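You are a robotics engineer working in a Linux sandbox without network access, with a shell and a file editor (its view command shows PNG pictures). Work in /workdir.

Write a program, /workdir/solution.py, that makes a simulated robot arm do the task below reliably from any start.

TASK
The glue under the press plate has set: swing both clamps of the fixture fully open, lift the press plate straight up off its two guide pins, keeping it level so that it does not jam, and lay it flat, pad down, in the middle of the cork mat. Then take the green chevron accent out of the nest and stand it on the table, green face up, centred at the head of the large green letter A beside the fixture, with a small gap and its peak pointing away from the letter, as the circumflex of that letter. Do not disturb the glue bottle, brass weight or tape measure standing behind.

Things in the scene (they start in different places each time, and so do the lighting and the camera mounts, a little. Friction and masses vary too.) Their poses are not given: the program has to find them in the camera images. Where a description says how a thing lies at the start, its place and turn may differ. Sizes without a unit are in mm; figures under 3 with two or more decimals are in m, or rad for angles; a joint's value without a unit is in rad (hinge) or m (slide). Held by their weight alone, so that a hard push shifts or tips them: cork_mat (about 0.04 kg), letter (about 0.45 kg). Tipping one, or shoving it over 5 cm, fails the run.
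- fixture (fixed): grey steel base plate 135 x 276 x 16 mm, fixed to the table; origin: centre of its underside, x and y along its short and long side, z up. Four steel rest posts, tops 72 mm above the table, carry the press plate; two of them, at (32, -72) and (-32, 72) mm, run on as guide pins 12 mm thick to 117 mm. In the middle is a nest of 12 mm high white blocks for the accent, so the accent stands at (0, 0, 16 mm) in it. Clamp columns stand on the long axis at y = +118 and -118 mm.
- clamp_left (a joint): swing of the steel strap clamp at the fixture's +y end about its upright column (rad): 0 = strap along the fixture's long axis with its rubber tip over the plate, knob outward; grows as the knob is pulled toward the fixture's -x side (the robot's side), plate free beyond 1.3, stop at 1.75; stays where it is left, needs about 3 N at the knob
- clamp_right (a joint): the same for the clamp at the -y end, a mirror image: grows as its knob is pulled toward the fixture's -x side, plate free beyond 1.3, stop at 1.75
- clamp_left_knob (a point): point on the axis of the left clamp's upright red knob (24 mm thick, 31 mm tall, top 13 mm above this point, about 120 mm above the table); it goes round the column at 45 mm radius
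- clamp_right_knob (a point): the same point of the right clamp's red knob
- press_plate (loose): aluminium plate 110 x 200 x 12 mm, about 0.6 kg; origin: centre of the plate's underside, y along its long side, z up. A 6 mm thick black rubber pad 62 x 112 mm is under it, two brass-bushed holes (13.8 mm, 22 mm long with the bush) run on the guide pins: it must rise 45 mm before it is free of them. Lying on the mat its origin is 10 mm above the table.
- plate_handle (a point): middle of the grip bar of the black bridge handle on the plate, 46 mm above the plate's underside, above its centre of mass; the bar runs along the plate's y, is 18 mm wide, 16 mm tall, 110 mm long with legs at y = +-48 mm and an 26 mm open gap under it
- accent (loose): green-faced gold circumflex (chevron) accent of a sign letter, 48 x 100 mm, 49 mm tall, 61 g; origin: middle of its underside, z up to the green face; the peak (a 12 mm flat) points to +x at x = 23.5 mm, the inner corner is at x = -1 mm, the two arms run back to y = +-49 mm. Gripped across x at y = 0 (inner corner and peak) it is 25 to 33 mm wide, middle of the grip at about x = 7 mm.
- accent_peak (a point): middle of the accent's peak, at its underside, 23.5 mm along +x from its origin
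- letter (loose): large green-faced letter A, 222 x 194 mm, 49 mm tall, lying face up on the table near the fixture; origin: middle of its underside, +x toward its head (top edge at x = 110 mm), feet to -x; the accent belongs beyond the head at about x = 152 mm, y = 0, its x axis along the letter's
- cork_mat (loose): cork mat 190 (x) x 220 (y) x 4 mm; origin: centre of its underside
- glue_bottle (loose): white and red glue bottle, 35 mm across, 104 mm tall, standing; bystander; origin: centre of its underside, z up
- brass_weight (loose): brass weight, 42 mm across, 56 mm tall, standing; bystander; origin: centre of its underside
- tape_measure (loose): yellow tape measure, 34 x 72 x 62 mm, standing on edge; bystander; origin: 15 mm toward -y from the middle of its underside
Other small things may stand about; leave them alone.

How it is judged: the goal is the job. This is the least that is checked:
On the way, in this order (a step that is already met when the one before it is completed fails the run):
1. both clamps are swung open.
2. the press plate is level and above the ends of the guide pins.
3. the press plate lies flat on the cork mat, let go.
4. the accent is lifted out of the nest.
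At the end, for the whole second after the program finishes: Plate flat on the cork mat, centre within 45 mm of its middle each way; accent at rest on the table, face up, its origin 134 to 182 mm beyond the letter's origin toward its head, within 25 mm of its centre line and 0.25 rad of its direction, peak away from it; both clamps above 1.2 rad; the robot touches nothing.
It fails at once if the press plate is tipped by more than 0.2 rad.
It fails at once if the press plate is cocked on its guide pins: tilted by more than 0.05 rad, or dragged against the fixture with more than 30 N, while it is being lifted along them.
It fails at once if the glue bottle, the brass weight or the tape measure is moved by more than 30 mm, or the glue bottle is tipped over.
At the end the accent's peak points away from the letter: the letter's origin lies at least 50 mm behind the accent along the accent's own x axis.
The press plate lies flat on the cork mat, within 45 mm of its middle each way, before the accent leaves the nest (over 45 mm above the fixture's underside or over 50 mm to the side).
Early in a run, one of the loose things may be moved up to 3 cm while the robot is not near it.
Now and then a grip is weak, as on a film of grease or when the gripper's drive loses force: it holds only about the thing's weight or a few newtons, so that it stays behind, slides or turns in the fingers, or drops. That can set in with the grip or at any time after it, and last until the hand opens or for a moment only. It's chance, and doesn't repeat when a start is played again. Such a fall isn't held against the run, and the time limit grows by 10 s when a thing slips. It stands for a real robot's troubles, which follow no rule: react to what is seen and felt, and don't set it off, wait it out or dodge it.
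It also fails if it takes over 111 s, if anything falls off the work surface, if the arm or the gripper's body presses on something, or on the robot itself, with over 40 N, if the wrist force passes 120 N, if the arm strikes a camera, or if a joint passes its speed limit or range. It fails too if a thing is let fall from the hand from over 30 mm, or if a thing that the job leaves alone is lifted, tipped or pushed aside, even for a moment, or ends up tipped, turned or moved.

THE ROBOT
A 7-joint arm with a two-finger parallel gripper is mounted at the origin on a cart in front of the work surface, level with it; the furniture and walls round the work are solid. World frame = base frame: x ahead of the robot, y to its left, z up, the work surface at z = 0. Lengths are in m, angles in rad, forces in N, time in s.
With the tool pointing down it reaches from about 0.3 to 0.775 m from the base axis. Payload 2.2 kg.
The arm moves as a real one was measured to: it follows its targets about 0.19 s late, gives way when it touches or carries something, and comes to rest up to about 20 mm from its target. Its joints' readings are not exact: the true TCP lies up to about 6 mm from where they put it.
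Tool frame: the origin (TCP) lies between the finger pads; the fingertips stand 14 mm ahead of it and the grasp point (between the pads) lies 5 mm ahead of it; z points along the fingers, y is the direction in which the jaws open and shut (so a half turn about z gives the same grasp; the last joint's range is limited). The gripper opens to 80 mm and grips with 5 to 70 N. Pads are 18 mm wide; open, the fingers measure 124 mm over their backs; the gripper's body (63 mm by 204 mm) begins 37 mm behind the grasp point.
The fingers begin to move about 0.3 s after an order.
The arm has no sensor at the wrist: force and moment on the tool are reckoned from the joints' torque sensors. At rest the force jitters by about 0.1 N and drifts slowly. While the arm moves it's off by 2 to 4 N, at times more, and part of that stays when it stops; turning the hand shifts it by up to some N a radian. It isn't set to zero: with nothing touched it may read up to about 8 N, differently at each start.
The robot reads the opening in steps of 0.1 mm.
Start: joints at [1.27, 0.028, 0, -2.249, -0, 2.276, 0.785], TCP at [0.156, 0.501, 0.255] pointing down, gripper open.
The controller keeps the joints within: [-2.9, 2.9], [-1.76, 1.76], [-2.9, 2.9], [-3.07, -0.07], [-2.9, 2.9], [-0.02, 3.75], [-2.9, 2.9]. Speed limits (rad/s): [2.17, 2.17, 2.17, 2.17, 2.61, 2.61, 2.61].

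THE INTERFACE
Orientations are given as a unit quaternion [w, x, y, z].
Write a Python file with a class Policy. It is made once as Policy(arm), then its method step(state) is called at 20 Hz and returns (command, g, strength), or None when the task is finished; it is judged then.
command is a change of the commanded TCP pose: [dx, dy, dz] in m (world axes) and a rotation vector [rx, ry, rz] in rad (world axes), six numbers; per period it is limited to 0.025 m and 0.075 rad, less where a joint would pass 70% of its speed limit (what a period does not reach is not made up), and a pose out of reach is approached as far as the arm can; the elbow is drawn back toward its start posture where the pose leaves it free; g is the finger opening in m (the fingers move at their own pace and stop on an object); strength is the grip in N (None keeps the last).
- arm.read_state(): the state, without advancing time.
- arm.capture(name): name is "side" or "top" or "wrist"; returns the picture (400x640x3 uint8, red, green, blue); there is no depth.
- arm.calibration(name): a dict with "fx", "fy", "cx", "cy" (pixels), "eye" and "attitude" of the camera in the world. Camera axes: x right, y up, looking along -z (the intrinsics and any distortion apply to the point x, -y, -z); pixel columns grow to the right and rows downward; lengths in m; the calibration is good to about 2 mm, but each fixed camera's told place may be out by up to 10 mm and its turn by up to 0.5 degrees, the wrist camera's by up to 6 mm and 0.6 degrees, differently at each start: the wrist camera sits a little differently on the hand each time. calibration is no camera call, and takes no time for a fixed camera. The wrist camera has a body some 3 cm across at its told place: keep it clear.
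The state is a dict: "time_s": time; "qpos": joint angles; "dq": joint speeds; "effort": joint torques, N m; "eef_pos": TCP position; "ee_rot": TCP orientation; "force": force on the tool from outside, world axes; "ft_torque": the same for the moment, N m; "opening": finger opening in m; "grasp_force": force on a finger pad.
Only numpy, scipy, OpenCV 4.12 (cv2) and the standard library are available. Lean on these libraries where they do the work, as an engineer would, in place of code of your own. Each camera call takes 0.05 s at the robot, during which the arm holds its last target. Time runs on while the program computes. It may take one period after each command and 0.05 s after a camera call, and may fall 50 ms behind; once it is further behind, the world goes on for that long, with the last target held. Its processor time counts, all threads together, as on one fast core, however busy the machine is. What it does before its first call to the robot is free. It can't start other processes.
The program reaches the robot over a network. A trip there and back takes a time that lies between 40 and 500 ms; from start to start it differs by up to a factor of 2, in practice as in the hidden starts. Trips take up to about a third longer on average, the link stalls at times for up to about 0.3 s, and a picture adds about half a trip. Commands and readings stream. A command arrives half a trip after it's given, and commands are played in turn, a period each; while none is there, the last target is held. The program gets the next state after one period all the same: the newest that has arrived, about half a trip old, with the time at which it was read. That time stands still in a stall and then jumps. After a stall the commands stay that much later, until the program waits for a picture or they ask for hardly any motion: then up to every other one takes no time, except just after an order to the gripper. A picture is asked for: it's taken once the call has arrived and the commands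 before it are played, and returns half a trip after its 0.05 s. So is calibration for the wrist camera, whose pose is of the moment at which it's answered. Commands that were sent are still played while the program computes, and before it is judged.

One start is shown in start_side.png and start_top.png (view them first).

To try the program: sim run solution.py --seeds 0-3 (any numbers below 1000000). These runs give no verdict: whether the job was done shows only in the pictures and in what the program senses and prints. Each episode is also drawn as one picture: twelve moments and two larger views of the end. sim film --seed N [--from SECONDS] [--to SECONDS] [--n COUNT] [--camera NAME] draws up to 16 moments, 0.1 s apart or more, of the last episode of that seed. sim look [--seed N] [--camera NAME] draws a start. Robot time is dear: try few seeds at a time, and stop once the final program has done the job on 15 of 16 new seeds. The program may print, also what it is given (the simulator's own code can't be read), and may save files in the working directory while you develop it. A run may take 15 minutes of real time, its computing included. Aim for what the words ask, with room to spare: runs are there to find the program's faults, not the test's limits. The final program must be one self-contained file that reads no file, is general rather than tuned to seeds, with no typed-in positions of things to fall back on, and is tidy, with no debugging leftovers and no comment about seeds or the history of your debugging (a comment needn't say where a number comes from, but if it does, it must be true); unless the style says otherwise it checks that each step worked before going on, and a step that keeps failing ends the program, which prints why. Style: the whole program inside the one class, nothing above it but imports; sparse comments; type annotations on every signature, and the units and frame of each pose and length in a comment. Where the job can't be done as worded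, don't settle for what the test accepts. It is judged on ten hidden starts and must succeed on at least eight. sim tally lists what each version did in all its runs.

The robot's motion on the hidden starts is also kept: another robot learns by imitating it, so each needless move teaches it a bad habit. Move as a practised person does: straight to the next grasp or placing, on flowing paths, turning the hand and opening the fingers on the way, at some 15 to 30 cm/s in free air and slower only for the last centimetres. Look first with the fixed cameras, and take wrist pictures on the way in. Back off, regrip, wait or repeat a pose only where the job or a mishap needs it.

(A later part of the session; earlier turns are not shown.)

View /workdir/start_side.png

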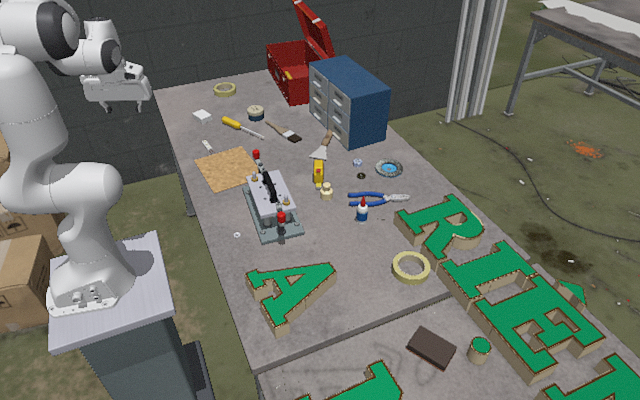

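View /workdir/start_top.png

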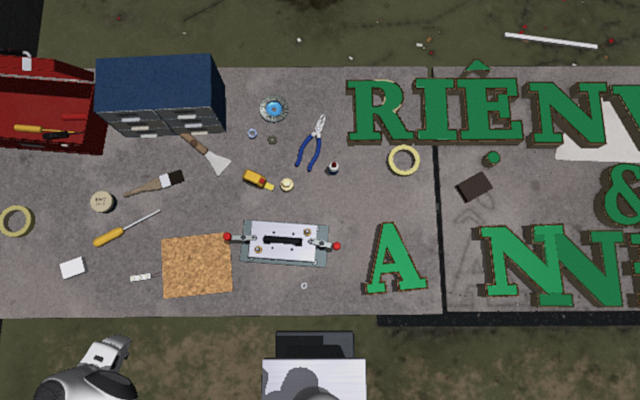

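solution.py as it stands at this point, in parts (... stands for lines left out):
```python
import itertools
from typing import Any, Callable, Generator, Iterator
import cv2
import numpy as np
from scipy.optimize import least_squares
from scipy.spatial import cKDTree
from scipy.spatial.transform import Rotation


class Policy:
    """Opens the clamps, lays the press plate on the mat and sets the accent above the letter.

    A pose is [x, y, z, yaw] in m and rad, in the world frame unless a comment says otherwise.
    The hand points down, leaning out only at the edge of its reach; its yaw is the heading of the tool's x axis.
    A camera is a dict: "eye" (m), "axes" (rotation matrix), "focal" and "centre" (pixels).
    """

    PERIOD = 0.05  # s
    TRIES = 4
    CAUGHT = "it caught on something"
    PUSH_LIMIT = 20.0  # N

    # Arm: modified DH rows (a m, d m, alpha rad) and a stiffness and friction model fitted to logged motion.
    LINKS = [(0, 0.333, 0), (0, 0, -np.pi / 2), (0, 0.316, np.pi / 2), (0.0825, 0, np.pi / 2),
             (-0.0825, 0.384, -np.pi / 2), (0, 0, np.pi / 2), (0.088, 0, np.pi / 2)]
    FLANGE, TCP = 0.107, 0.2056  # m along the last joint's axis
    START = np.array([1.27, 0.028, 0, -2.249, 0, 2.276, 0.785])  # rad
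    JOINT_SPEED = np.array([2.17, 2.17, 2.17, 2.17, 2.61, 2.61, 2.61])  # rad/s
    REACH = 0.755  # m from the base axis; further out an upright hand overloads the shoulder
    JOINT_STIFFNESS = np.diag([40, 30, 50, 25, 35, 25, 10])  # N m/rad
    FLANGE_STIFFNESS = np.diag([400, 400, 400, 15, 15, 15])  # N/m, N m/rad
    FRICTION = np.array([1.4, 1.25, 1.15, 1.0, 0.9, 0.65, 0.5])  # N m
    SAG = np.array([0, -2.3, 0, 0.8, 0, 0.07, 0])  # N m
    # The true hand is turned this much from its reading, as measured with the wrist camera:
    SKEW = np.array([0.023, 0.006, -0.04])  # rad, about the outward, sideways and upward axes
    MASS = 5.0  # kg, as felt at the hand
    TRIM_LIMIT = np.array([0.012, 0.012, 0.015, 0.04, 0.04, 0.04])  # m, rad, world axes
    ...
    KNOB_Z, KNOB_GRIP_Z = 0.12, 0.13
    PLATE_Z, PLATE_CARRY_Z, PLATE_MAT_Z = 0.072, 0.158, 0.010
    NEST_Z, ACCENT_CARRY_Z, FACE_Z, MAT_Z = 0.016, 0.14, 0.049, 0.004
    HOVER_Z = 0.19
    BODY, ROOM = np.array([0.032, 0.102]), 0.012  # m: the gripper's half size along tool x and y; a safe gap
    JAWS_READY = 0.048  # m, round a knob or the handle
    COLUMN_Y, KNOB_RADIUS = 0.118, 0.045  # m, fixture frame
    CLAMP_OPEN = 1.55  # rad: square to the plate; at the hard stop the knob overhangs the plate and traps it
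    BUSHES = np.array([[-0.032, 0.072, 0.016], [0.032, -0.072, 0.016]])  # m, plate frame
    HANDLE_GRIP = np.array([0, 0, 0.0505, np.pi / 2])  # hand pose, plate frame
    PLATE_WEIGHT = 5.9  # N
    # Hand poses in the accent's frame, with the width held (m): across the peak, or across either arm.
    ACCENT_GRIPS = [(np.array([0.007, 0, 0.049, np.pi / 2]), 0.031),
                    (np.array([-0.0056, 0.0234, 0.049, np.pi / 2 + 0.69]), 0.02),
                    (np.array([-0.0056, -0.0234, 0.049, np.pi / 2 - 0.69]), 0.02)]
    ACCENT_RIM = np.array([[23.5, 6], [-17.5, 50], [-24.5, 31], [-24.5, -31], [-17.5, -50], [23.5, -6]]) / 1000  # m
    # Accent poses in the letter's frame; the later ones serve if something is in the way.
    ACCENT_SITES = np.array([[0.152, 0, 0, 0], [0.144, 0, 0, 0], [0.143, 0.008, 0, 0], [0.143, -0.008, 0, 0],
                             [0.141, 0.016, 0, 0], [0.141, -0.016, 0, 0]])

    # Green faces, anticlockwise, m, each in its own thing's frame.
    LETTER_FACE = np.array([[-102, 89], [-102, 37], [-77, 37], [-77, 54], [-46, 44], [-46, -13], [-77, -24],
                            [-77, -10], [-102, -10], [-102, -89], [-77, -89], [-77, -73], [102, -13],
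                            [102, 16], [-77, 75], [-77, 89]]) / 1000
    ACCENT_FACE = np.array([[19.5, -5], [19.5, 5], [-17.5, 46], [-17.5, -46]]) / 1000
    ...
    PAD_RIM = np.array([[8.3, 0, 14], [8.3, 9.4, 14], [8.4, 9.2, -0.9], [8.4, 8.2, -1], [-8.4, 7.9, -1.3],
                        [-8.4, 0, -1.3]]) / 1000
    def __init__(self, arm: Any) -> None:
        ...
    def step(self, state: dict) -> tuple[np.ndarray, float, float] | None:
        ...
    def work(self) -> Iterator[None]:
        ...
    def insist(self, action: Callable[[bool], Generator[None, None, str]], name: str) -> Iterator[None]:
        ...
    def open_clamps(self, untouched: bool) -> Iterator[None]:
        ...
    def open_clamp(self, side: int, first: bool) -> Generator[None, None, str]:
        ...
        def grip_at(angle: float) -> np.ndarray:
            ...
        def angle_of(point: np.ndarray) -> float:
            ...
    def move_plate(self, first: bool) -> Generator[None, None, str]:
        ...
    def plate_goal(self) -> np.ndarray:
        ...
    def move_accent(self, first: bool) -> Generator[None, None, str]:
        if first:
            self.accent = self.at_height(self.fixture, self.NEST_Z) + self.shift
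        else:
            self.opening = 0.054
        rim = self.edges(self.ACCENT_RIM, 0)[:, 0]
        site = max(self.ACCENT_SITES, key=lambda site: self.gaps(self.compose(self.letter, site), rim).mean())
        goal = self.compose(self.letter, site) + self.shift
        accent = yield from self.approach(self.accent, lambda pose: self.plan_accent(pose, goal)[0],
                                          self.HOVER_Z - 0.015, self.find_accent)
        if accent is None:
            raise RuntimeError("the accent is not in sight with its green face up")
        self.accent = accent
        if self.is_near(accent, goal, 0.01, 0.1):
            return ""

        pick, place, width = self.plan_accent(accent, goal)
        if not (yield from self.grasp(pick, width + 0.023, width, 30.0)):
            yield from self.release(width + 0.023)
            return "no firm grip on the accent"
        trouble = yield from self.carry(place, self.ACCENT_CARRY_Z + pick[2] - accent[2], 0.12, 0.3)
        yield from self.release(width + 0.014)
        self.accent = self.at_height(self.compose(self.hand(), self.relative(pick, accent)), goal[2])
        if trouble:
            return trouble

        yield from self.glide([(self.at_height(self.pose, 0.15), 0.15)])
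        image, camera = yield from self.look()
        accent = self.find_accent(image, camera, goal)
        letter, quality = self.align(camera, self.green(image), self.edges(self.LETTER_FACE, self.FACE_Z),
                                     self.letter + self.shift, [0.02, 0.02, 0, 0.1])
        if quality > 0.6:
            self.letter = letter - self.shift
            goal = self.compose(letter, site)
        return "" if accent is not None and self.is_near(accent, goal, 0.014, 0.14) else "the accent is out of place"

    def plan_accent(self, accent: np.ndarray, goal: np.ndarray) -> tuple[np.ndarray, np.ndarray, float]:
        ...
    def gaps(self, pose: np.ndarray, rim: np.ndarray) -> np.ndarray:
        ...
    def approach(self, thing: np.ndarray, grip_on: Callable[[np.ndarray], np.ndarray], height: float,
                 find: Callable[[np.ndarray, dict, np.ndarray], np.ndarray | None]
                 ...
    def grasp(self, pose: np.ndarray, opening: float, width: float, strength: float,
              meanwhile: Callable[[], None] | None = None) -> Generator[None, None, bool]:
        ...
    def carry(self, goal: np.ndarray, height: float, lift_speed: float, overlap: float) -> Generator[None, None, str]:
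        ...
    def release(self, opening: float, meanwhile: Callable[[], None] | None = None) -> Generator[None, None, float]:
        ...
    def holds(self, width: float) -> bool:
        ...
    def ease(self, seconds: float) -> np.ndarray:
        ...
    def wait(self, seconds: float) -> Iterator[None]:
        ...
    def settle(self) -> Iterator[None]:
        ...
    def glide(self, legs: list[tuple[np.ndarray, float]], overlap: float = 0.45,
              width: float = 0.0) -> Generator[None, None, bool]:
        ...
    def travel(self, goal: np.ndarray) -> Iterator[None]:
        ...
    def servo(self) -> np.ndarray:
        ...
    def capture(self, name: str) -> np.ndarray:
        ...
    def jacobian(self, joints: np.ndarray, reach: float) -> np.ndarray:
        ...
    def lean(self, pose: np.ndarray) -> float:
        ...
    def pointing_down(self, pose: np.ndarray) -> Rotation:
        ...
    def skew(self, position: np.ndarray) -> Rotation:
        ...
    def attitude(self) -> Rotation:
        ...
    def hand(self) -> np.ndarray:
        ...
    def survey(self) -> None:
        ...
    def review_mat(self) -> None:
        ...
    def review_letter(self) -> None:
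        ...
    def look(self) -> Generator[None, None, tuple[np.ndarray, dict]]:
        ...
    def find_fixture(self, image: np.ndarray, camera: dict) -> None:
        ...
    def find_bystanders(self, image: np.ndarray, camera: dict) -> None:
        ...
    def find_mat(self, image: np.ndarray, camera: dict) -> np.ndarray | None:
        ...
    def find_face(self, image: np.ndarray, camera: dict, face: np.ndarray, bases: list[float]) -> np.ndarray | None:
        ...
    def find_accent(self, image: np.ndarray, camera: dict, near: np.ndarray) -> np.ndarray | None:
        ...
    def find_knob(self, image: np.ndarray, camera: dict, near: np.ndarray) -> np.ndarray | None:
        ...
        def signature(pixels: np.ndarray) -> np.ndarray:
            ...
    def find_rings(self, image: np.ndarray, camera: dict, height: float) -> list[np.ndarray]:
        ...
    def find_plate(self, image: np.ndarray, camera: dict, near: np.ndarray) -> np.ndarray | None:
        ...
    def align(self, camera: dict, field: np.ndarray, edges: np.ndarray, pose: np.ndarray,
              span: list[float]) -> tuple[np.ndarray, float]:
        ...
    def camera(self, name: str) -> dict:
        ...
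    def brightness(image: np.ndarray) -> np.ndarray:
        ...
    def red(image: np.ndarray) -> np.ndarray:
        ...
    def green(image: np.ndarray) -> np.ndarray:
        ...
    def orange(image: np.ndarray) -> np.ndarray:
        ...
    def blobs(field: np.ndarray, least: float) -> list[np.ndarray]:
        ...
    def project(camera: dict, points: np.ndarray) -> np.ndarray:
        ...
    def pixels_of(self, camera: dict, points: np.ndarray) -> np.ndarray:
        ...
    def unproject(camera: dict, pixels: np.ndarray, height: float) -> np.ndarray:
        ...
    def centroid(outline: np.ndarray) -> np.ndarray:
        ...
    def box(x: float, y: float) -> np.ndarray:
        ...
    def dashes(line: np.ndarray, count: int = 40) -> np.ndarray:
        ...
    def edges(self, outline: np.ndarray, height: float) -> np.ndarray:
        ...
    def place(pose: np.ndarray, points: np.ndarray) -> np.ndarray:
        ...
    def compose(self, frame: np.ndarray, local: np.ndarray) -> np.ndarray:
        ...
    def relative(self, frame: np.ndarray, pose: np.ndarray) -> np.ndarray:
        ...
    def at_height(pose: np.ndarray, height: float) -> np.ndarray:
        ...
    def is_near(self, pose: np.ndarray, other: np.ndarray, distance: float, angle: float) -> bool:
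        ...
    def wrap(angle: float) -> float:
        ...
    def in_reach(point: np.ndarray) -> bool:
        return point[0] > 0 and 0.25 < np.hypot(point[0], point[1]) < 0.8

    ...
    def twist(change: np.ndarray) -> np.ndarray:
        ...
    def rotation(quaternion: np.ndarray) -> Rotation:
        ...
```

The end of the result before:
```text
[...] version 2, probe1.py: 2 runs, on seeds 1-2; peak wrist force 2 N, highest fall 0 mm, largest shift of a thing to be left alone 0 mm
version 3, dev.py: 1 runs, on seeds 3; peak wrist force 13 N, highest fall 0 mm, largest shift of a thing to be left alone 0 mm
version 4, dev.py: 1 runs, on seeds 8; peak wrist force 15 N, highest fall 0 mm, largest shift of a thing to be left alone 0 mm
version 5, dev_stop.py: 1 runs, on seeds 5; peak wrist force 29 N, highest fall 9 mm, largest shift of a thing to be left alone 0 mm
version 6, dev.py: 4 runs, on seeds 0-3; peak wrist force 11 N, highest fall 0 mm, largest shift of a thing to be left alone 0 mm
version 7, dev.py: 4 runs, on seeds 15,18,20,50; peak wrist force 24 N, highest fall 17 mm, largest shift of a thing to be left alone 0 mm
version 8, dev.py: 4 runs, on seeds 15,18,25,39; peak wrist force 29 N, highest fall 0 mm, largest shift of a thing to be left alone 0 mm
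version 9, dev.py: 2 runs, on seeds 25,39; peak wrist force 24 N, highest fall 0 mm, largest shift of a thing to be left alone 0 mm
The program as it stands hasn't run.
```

```bash
cd /workdir && sed -n 236,522p solution.py
```

```text

        yield from self.glide([(self.at_height(self.pose, 0.15), 0.15)])
        image, camera = yield from self.look()
        accent = self.find_accent(image, camera, goal)
        letter, quality = self.align(camera, self.green(image), self.edges(self.LETTER_FACE, self.FACE_Z),
                                     self.letter + self.shift, [0.02, 0.02, 0, 0.1])
        if quality > 0.6:
            self.letter = letter - self.shift
            goal = self.compose(letter, site)
        return "" if accent is not None and self.is_near(accent, goal, 0.014, 0.14) else "the accent is out of place"

    def plan_accent(self, accent: np.ndarray, goal: np.ndarray) -> tuple[np.ndarray, np.ndarray, float]:
        """Hand poses to pick and to place and the width held (m), for the first grip with room round the hand."""
        posts = np.vstack([self.BUSHES, [0, self.COLUMN_Y, 0], [0, -self.COLUMN_Y, 0]])
        tall = np.vstack([self.place(self.fixture, posts), *self.knobs.values(), *self.bottles]) + self.shift[:3]
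        plans = []
        for (grip, width), flip in itertools.product(self.ACCENT_GRIPS, (0, np.pi)):
            pick, place = (self.compose(pose, grip + [0, 0, 0, flip]) for pose in (accent, goal))
            fingers = self.edges(self.box(0.022, width + 0.05), 0)[:, 0]
            room = self.gaps(place - self.shift, fingers).min()
            for hand in (pick, place):
                midway = np.arctan2(hand[1], hand[0]) + np.pi / 4  # the yaw with the last joint mid-range
                hand[3] = midway + self.wrap(hand[3] - midway)
                local = self.place(np.array([0, 0, 0, -hand[3]]), tall - hand[:3])
                from_body = np.max(np.abs(local[:, :2]) - self.BODY, axis=1).min()
                room = min(room, from_body - 0.006, 2.6 - abs(hand[3] - midway))
            plans.append((room, pick, place, width))
        _, pick, place, width = max(plans, key=lambda plan: plan[0])
        # Under a leaning hand the accent hangs further out and lands on its near edge.
        outward = place[:2] / np.linalg.norm(place[:2])
        return pick, place + self.lean(place) * np.r_[-0.04 * outward, 0.03, 0], width

    def gaps(self, pose: np.ndarray, rim: np.ndarray) -> np.ndarray:
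        """Gaps (m, counted up to what is enough) from the clutter to a rim (m) at a top-camera pose."""
        return np.minimum(cKDTree(self.clutter[:, :2]).query(self.place(pose, rim)[:, :2])[0], self.ROOM)

    def approach(self, thing: np.ndarray, grip_on: Callable[[np.ndarray], np.ndarray], height: float,
                 find: Callable[[np.ndarray, dict, np.ndarray], np.ndarray | None]
                 ) -> Generator[None, None, np.ndarray | None]:
        """Comes over a thing at that height (m) and returns its pose as seen from there."""
        searching = False
        for _ in range(5):
            yield from self.travel(self.at_height(grip_on(thing), height + 0.11 * searching))
            image, camera = yield from self.look()
            seen = find(image, camera, thing)
            if seen is None:
                if searching:
                    break
                searching = True
            elif not searching and self.is_near(grip_on(seen), self.pose, 0.015, 0.2):
                return seen
            else:
                thing, searching = seen, False
        return None

    def grasp(self, pose: np.ndarray, opening: float, width: float, strength: float,
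              meanwhile: Callable[[], None] | None = None) -> Generator[None, None, bool]:
        """Comes down with that opening (m) on a thing of that width (m) and tells whether it is held firmly."""
        self.opening = opening
        if not (yield from self.glide([(pose, 0.1)])):
            self.pose = self.hand()
            return False
        self.opening, self.strength = 0.0, 25.0  # a gentle closing; the full strength (N) follows
        yield
        if meanwhile:
            meanwhile()
        for _ in range(round(1.5 / self.PERIOD)):
            if self.state["grasp_force"] > 0.7 * self.strength:
                self.strength = strength
                return abs(self.state["opening"] - width) < 0.006
            yield
        return False

    def carry(self, goal: np.ndarray, height: float, lift_speed: float, overlap: float) -> Generator[None, None, str]:
        """Takes the held thing straight up to a hand height (m), across and down until it rests."""
        start, width = self.pose, self.state["opening"]
        arrived = yield from self.glide([(self.at_height(self.pose, height), lift_speed),
                                         (self.at_height(goal, height), 0.19),
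                                         (goal + [0, 0, 0.003, 0], 0.12)], overlap, width)
        if not arrived:
            self.pose = self.hand()
            if self.holds(width) and self.is_near(self.pose, start, 0.015, 0.1):
                yield from self.glide([(start, 0.04)], width=width)
        self.trimmed = np.array([0, 0, 0, 1, 1, 1])
        while self.holds(width):
            if self.pose[2] < goal[2] - 0.03:
                raise RuntimeError("nothing supports the thing in the hand")
            yield from self.glide([(self.pose - [0, 0, 0.01, 0], 0.03)], width=width)
            yield from self.settle()
            if self.holds(width) and self.hand()[2] > self.pose[2] + 0.003:
                self.pose = self.at_height(self.pose, self.hand()[2] - 0.002)
                return "" if self.is_near(self.hand(), goal, 0.015, 0.1) else self.CAUGHT
        return "it slipped from the fingers"

    def release(self, opening: float, meanwhile: Callable[[], None] | None = None) -> Generator[None, None, float]:
        """Opens the fingers to that opening (m), waits until they come away and returns the last width held."""
        self.opening, self.load = opening, np.zeros(3)
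        yield from self.wait(0.2)
        width = self.state["opening"]
        if meanwhile:
            meanwhile()
        for _ in range(round(2.0 / self.PERIOD)):
            if self.state["opening"] > min(max(width + 0.003, opening - 0.022), opening - 0.002):
                self.trimmed = np.ones(6)
                return width
            yield
        raise RuntimeError("the fingers do not open")

    def holds(self, width: float) -> bool:
        return self.state["opening"] > width - 0.011

    # ---- Motion

    def ease(self, seconds: float) -> np.ndarray:
        time = np.linspace(0, 1, int(np.ceil(seconds / self.PERIOD)) + 1)[1:]
        return time * time * (3 - 2 * time)

    def wait(self, seconds: float) -> Iterator[None]:
        for _ in range(round(seconds / self.PERIOD)):
            yield

    def settle(self) -> Iterator[None]:
        """Waits until the last command shows in the readings and the hand has stopped."""
        yield from self.wait((self.lag - 1) * self.PERIOD)
        for _ in range(round(0.6 / self.PERIOD)):
            if np.linalg.norm(self.jacobian(self.state["qpos"], self.TCP)[:3] @ self.state["dq"]) < 0.008:
                return
            yield

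    def glide(self, legs: list[tuple[np.ndarray, float]], overlap: float = 0.45,
              width: float = 0.0) -> Generator[None, None, bool]:
        """Flows through legs of (pose, mean speed in m/s); stops short on a push or if the width held (m) is lost."""
        steps, start, last = np.zeros((0, 4)), self.pose, 0
        for goal, speed in legs:
            change, start = goal - start, goal
            distance = np.linalg.norm(change[:3])
            seconds = max(distance / speed, np.sqrt(7 * distance), abs(change[3]) / 0.9, self.PERIOD)
            leg = np.outer(np.diff(self.ease(seconds), prepend=0), change)
            shared = int(overlap * min(last, len(leg)))
            steps = np.vstack([steps, np.zeros((len(leg) - shared, 4))])
            steps[-len(leg):] += leg
            last = len(leg)
        force, yaw = self.state["force"], self.pose[3]
        for change in steps:
            limit = self.PUSH_LIMIT + 6 * abs(self.pose[3] - yaw)  # turning the hand shifts the force reading
            if not self.holds(width) or np.linalg.norm(self.state["force"] - force) > limit:
                return False
            self.pose = self.pose + change
            yield
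        return True

    def travel(self, goal: np.ndarray) -> Iterator[None]:
        """Moves the empty hand to a pose above the work, rising first if it is low."""
        rise = [(self.at_height(self.pose, goal[2]), 0.2)] if self.pose[2] < min(goal[2], self.HOVER_Z) - 0.02 else []
        if not (yield from self.glide(rise + [(goal, 0.2)])):
            raise RuntimeError("the hand ran into something")

    def servo(self) -> np.ndarray:
        """The command that takes the hand to its pose in spite of friction, sag and load."""
        due = self.trail[-min(self.lag, len(self.trail))]
        error = np.r_[due[:3] - self.state["eef_pos"],
                      (self.pointing_down(due) * self.attitude().inv()).as_rotvec()]
        error -= self.trim - self.trims[-min(self.lag, len(self.trims))]  # corrections still on their way
        # Along the direction of travel the error is mostly timing, so it is trusted less there.
        blur = self.twist(np.ptp(self.trail[-self.lag - 2:][:5], axis=0))
        scale = np.array([0.004, 0.004, 0.004, 0.02, 0.02, 0.02])
        nudge = 0.08 * self.trimmed * np.clip(error, -2 * scale, 2 * scale) / (1 + (blur / scale) ** 2)
        self.trim = np.clip(self.trim + nudge, -self.TRIM_LIMIT, self.TRIM_LIMIT)

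        joints = self.state["qpos"]
        joints = joints + np.linalg.pinv(self.jacobian(joints, self.TCP)) @ self.twist(self.pose - self.hand())
        tool, flange = self.jacobian(joints, self.TCP), self.jacobian(joints, self.FLANGE)
        inverse = np.linalg.pinv(tool)
        elbow_return = -0.05 * joints[2] * (np.eye(7) - inverse @ tool)[2]
        swing = self.pointing_down(self.pose) * self.pointing_down(self.trail[-1]).inv()
        turn = inverse @ (np.r_[(self.pose - self.trail[-1])[:3], swing.as_rotvec()] + nudge) + elbow_return
        self.drag = np.clip(self.drag + turn / 0.004, -1, 1)
        acceleration = np.clip((self.pose - 2 * self.trail[-1] + self.trail[-2])[:3] / self.PERIOD ** 2, -1.2, 1.2)
        torque = 0.85 * self.FRICTION * self.drag + self.SAG + tool[:3].T @ (self.MASS * acceleration - self.load)
        stiffness = self.JOINT_STIFFNESS + flange.T @ self.FLANGE_STIFFNESS @ flange
        self.give += 0.4 * (tool @ np.linalg.solve(stiffness, torque) - self.give)
        self.trail.append(self.pose)
        self.trims.append(self.trim)

        offset = self.give + self.trim
        attitude = self.skew(self.pose).inv() * Rotation.from_rotvec(offset[3:]) * self.pointing_down(self.pose)
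        command = np.r_[self.pose[:3] + offset[:3] - self.sent[0], (attitude * self.sent[1].inv()).as_rotvec()]
        # The controller drops whatever passes its limits, so the excess is kept here for the next period.
        command /= max(1, np.linalg.norm(command[:3]) / 0.02, np.linalg.norm(command[3:]) / 0.074,
                       np.max(np.abs(inverse @ command) / (0.62 * self.PERIOD * self.JOINT_SPEED)))
        self.sent = (self.sent[0] + command[:3], Rotation.from_rotvec(command[3:]) * self.sent[1])
        return command

    def capture(self, name: str) -> np.ndarray:
        """A picture. The arm catches up with all commands meanwhile."""
        image = self.arm.capture(name)
        self.state = self.arm.read_state()
        self.trail += [self.pose] * self.lag
        self.trims += [self.trim] * self.lag
        return image

    def jacobian(self, joints: np.ndarray, reach: float) -> np.ndarray:
        """World-frame Jacobian of the point that far (m) along the last joint's axis."""
        frame, frames = np.eye(4), []
        for (a, d, alpha), angle in zip(self.LINKS, joints):
            ca, sa, c, s = np.cos(alpha), np.sin(alpha), np.cos(angle), np.sin(angle)
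            frame = frame @ [[c, -s, 0, a], [s * ca, c * ca, -sa, -d * sa], [s * sa, c * sa, ca, d * ca], [0, 0, 0, 1]]
            frames.append(frame)
        axes, origins = np.array(frames)[:, :3, 2], np.array(frames)[:, :3, 3]
        return np.vstack([np.cross(axes, origins[-1] + reach * axes[-1] - origins).T, axes.T])

    def lean(self, pose: np.ndarray) -> float:
        """How far (rad) the fingers point outward at a hand pose."""
        return float(np.clip((np.hypot(pose[0], pose[1]) - self.REACH) / 0.2, 0, 0.3))

    def pointing_down(self, pose: np.ndarray) -> Rotation:
        axis = np.array([pose[1], -pose[0], 0]) / np.hypot(pose[0], pose[1])
        return Rotation.from_rotvec(self.lean(pose) * axis) * Rotation.from_euler("xz", [np.pi, pose[3]])

    def skew(self, position: np.ndarray) -> Rotation:
        return Rotation.from_rotvec(self.place(np.array([0, 0, 0, np.arctan2(position[1], position[0])]), self.SKEW))

    def attitude(self) -> Rotation:
        return self.skew(self.state["eef_pos"]) * self.rotation(self.state["ee_rot"])

    def hand(self) -> np.ndarray:
        """The measured pose of the hand, its yaw counted on as the last joint winds."""
        x, y, _ = self.attitude().apply([1, 0, 0])
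        wound = self.state["qpos"] @ [1, 0, 1, 0, 0, 0, -1] + np.pi / 4
        return np.r_[self.state["eef_pos"], wound + self.wrap(np.arctan2(y, x) - wound)]

    # ---- Seeing

    def survey(self) -> None:
        """Finds everything from above and reads the wrist camera's mount and the network delay."""
        image, camera = self.capture("top"), self.camera("top")
        self.find_fixture(image, camera)
        mat = self.find_mat(image, camera)
        letter = self.find_face(image, camera, self.LETTER_FACE, [0.0])
        if mat is None or letter is None:
            raise RuntimeError(f"the {'mat' if mat is None else 'letter'} is not in sight")
        self.mat, self.letter = mat, letter
        self.find_bystanders(image, camera)
        asked = self.arm.read_state()["time_s"]
        wrist = self.camera("wrist")
        self.state = self.arm.read_state()
        self.lag = int(np.clip(round((self.state["time_s"] - asked + 0.24) / self.PERIOD), 6, 12))
        tool = self.rotation(self.state["ee_rot"]).as_matrix()
        self.mount = dict(wrist, eye=tool.T @ (wrist["eye"] - self.state["eef_pos"]), axes=tool.T @ wrist["axes"])

    def review_mat(self) -> None:
        image, camera = self.capture("top"), self.camera("top")
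        mat, quality = self.align(camera, self.orange(image), self.edges(self.box(0.19, 0.22), self.MAT_Z),
                                  self.mat, [0.04, 0.04, 0, 0.15])
        if quality > 0.3:
            self.mat = mat

    def review_letter(self) -> None:
        image, camera = self.capture("top"), self.camera("top")
        letter = self.find_face(image, camera, self.LETTER_FACE, [0.0])
        if letter is not None:
            self.letter = letter
        self.find_bystanders(image, camera)

    def look(self) -> Generator[None, None, tuple[np.ndarray, dict]]:
        """A wrist picture and its camera; the first one also locates the camera by the finger pads."""
        yield from self.wait(0.2)
        image = self.capture("wrist")
        if not self.mount_checked:
            rim = self.PAD_RIM + [0, self.state["opening"] / 2, 0]
            edges = np.concatenate([self.dashes(rim), self.dashes(rim[::-1] * [1, -1, 1])])
            offset, quality = self.align(self.mount, self.brightness(image), edges, np.zeros(4), [0.01, 0.01, 0.01, 0])
            if quality > 0.5:
                self.mount["eye"] = self.mount["eye"] - offset[:3]
                self.mount_checked = True
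        tool = self.attitude().as_matrix()
        return image, dict(self.mount, eye=self.state["eef_pos"] + tool @ self.mount["eye"],
                           axes=tool @ self.mount["axes"])

    def find_fixture(self, image: np.ndarray, camera: dict) -> None:
        """Takes the pair of red knobs that has the plate and its handle between them."""
        spots = [self.unproject(camera, self.centroid(blob), self.KNOB_Z + 0.006)
                 for blob in self.blobs(self.red(image), 18)]
        spots = [spot for spot in spots if self.in_reach(spot)]
        edges = np.concatenate([self.edges(self.box(0.11, 0.2), self.PLATE_Z + 0.012),
                                self.edges(self.box(0.02, 0.114)[::-1], self.PLATE_Z + 0.048)])
        field, best = self.brightness(image), 0.4
```

```bash
cd /workdir && cat > e1.py <<'EOF'
exec(open('ed.py').read())
rep("The hand points down, leaning out only at the edge of its reach; its yaw is the heading of the tool's x axis.","The hand always points down; its yaw is the heading of the tool's x axis.")
rep("REACH = 0.755  # m from the base axis; further out an upright hand overloads the shoulder","REACH = 0.76  # m from the base axis; further out the arm sags and drifts near the table")
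between("    def lean(self","    def skew(",'''    def overreach(self, pose: np.ndarray) -> float:
        """How far (m) a pose lies beyond the arm's easy reach."""
        return max(float(np.hypot(pose[0], pose[1])) - self.REACH, 0.0)

    @staticmethod
    def pointing_down(pose: np.ndarray) -> Rotation:
        return Rotation.from_euler("xz", [np.pi, pose[3]])

''')
rep('''        swing = self.pointing_down(self.pose) * self.pointing_down(self.trail[-1]).inv()
        turn = inverse @ (np.r_[(self.pose - self.trail[-1])[:3], swing.as_rotvec()] + nudge) + elbow_return
''','''        turn = inverse @ (self.twist(self.pose - self.trail[-1]) + nudge) + elbow_return
''')
between("        _, pick, place, width = max(plans","    def gaps(",'''        return max(plans, key=lambda plan: (plan[0], -self.overreach(plan[2])))[1:]

''')
rep("for the first grip with room round the hand.","for the first grip with room and reach.")
rep('''        rim = self.edges(self.ACCENT_RIM, 0)[:, 0]
        site = max(self.ACCENT_SITES, key=lambda site: self.gaps(self.compose(self.letter, site), rim).mean())
''','''        site = max(self.ACCENT_SITES, key=self.rate_site)
''')
rep('''    def plan_accent(self''','''    def rate_site(self, site: np.ndarray) -> tuple[float, float]:
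        """Ranks an accent pose in the letter's frame by its room, then by reach and centring."""
        pose, rim = self.compose(self.letter, site), self.edges(self.ACCENT_RIM, 0)[:, 0]
        return self.gaps(pose, rim).mean(), -self.overreach(pose) - abs(site[1])

    def plan_accent(self''')
rep("the later ones serve if something is in the way.","the later ones serve if room or reach is short.")
rep('''        if not arrived:
            self.pose = self.hand()
            if self.holds(width) and self.is_near(self.pose, start, 0.015, 0.1):''','''        if not arrived and self.holds(width):
            self.pose = self.hand()
            if self.is_near(self.pose, start, 0.015, 0.1):''')
rep('return "" if self.is_near(self.hand(), goal, 0.015, 0.1) else self.CAUGHT','return "" if self.is_near(self.hand(), goal, 0.03, 0.15) else self.CAUGHT')
rep('''            if not self.holds(width) or np.linalg.norm(self.state["force"] - force) > limit:
''','''            push = min(np.linalg.norm(self.state["force"] - force), np.linalg.norm(self.state["force"]))
            if not self.holds(width) or push > limit:
''')
rep("0.25 < np.hypot(point[0], point[1]) < 0.8","0.25 < np.hypot(point[0], point[1]) < 0.84")
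save()
EOF
python3 e1.py; cat tv.py; ls pics | wc -l
```

```text
from lib import *
from solution import Policy
import time
class Fake:
    def __init__(s,st): s.st=st;s.c={};s.im={}
    def read_state(s): return s.st
    def calibration(s,n): return s.c[n]
    def capture(s,n): return s.im[n]
def draw(im,P,cam,edges,pose,col=(255,0,255),k=1):
    for u in P.project(cam,P.place(pose,edges[:,0])): cv2.circle(im,tuple(np.int32((u+.5)*k)),1,col,-1)
def spy(P):
    al=P.align;P.calls=[]
    def f(*a):
        r=al(*a);P.calls.append((a[0].copy(),a[2],*r));return r
    P.align=f
def fin(g):
    try:
        while 1:next(g)
    except StopIteration as e: return e.value
if __name__=='__main__':
  o=pickle.load(open(glob.glob('d/p0*')[0],'rb'));T=[]
  for i in list(range(1,7))+list(range(9,33)):
    F=Fake(o['st']);F.c={n:o[n][1] for n in('top','wrist')};im=cv2.imread(f'pics/look_{i}.png');F.im['top']=im[:,:,::-1].copy()
    P=Policy(F);spy(P);t=time.process_time()
    try:P.survey()
    except RuntimeError as e:print(e)
    print(i,round(time.process_time()-t,3),[round(c[3],2) for c in P.calls],P.fixture,[round(float(np.arctan2(-r[0],s*r[1]-.118)),2) for s in P.knobs for r in [P.relative(P.fixture,np.r_[P.knobs[s],0])]],P.mat[3].round(2),P.letter[3].round(2))
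    v=cv2.resize(im,None,fx=2,fy=2)
    for cam,e,pose,ql in P.calls: draw(v,P,cam,e,pose,k=2)
    T.append(v[300:640,320:960])
  cv2.imwrite('m.png',np.vstack([np.hstack(T[i:i+3]) for i in range(12,30,3)]))
  for fi in (0,1):
    log,pics=pickle.load(open(sorted(glob.glob('d/p1*'))[fi],'rb'))
    for k,(n,im,c,a,b,d) in enumerate([p for p in pics if p[0]=='wrist']):
        F=Fake(d);F.c={'top':pics[0][2],'wrist':c};F.im={'top':pics[0][1],'wrist':im};P=Policy(F);P.survey();spy(P);t=time.process_time()
        im,cam=fin(P.look());print(fi,k,P.mount['eye'],round(P.calls[0][3],2),end=' ')
        if 1<=k<=5: print(P.find_knob(im,cam,d['eef_pos']),end=' ')
        if k in(6,7): print(P.find_plate(im,cam,P.at_height(P.fixture,.072)),P.fixture,end=' ')
        print(round(time.process_time()-t,3))
83
```

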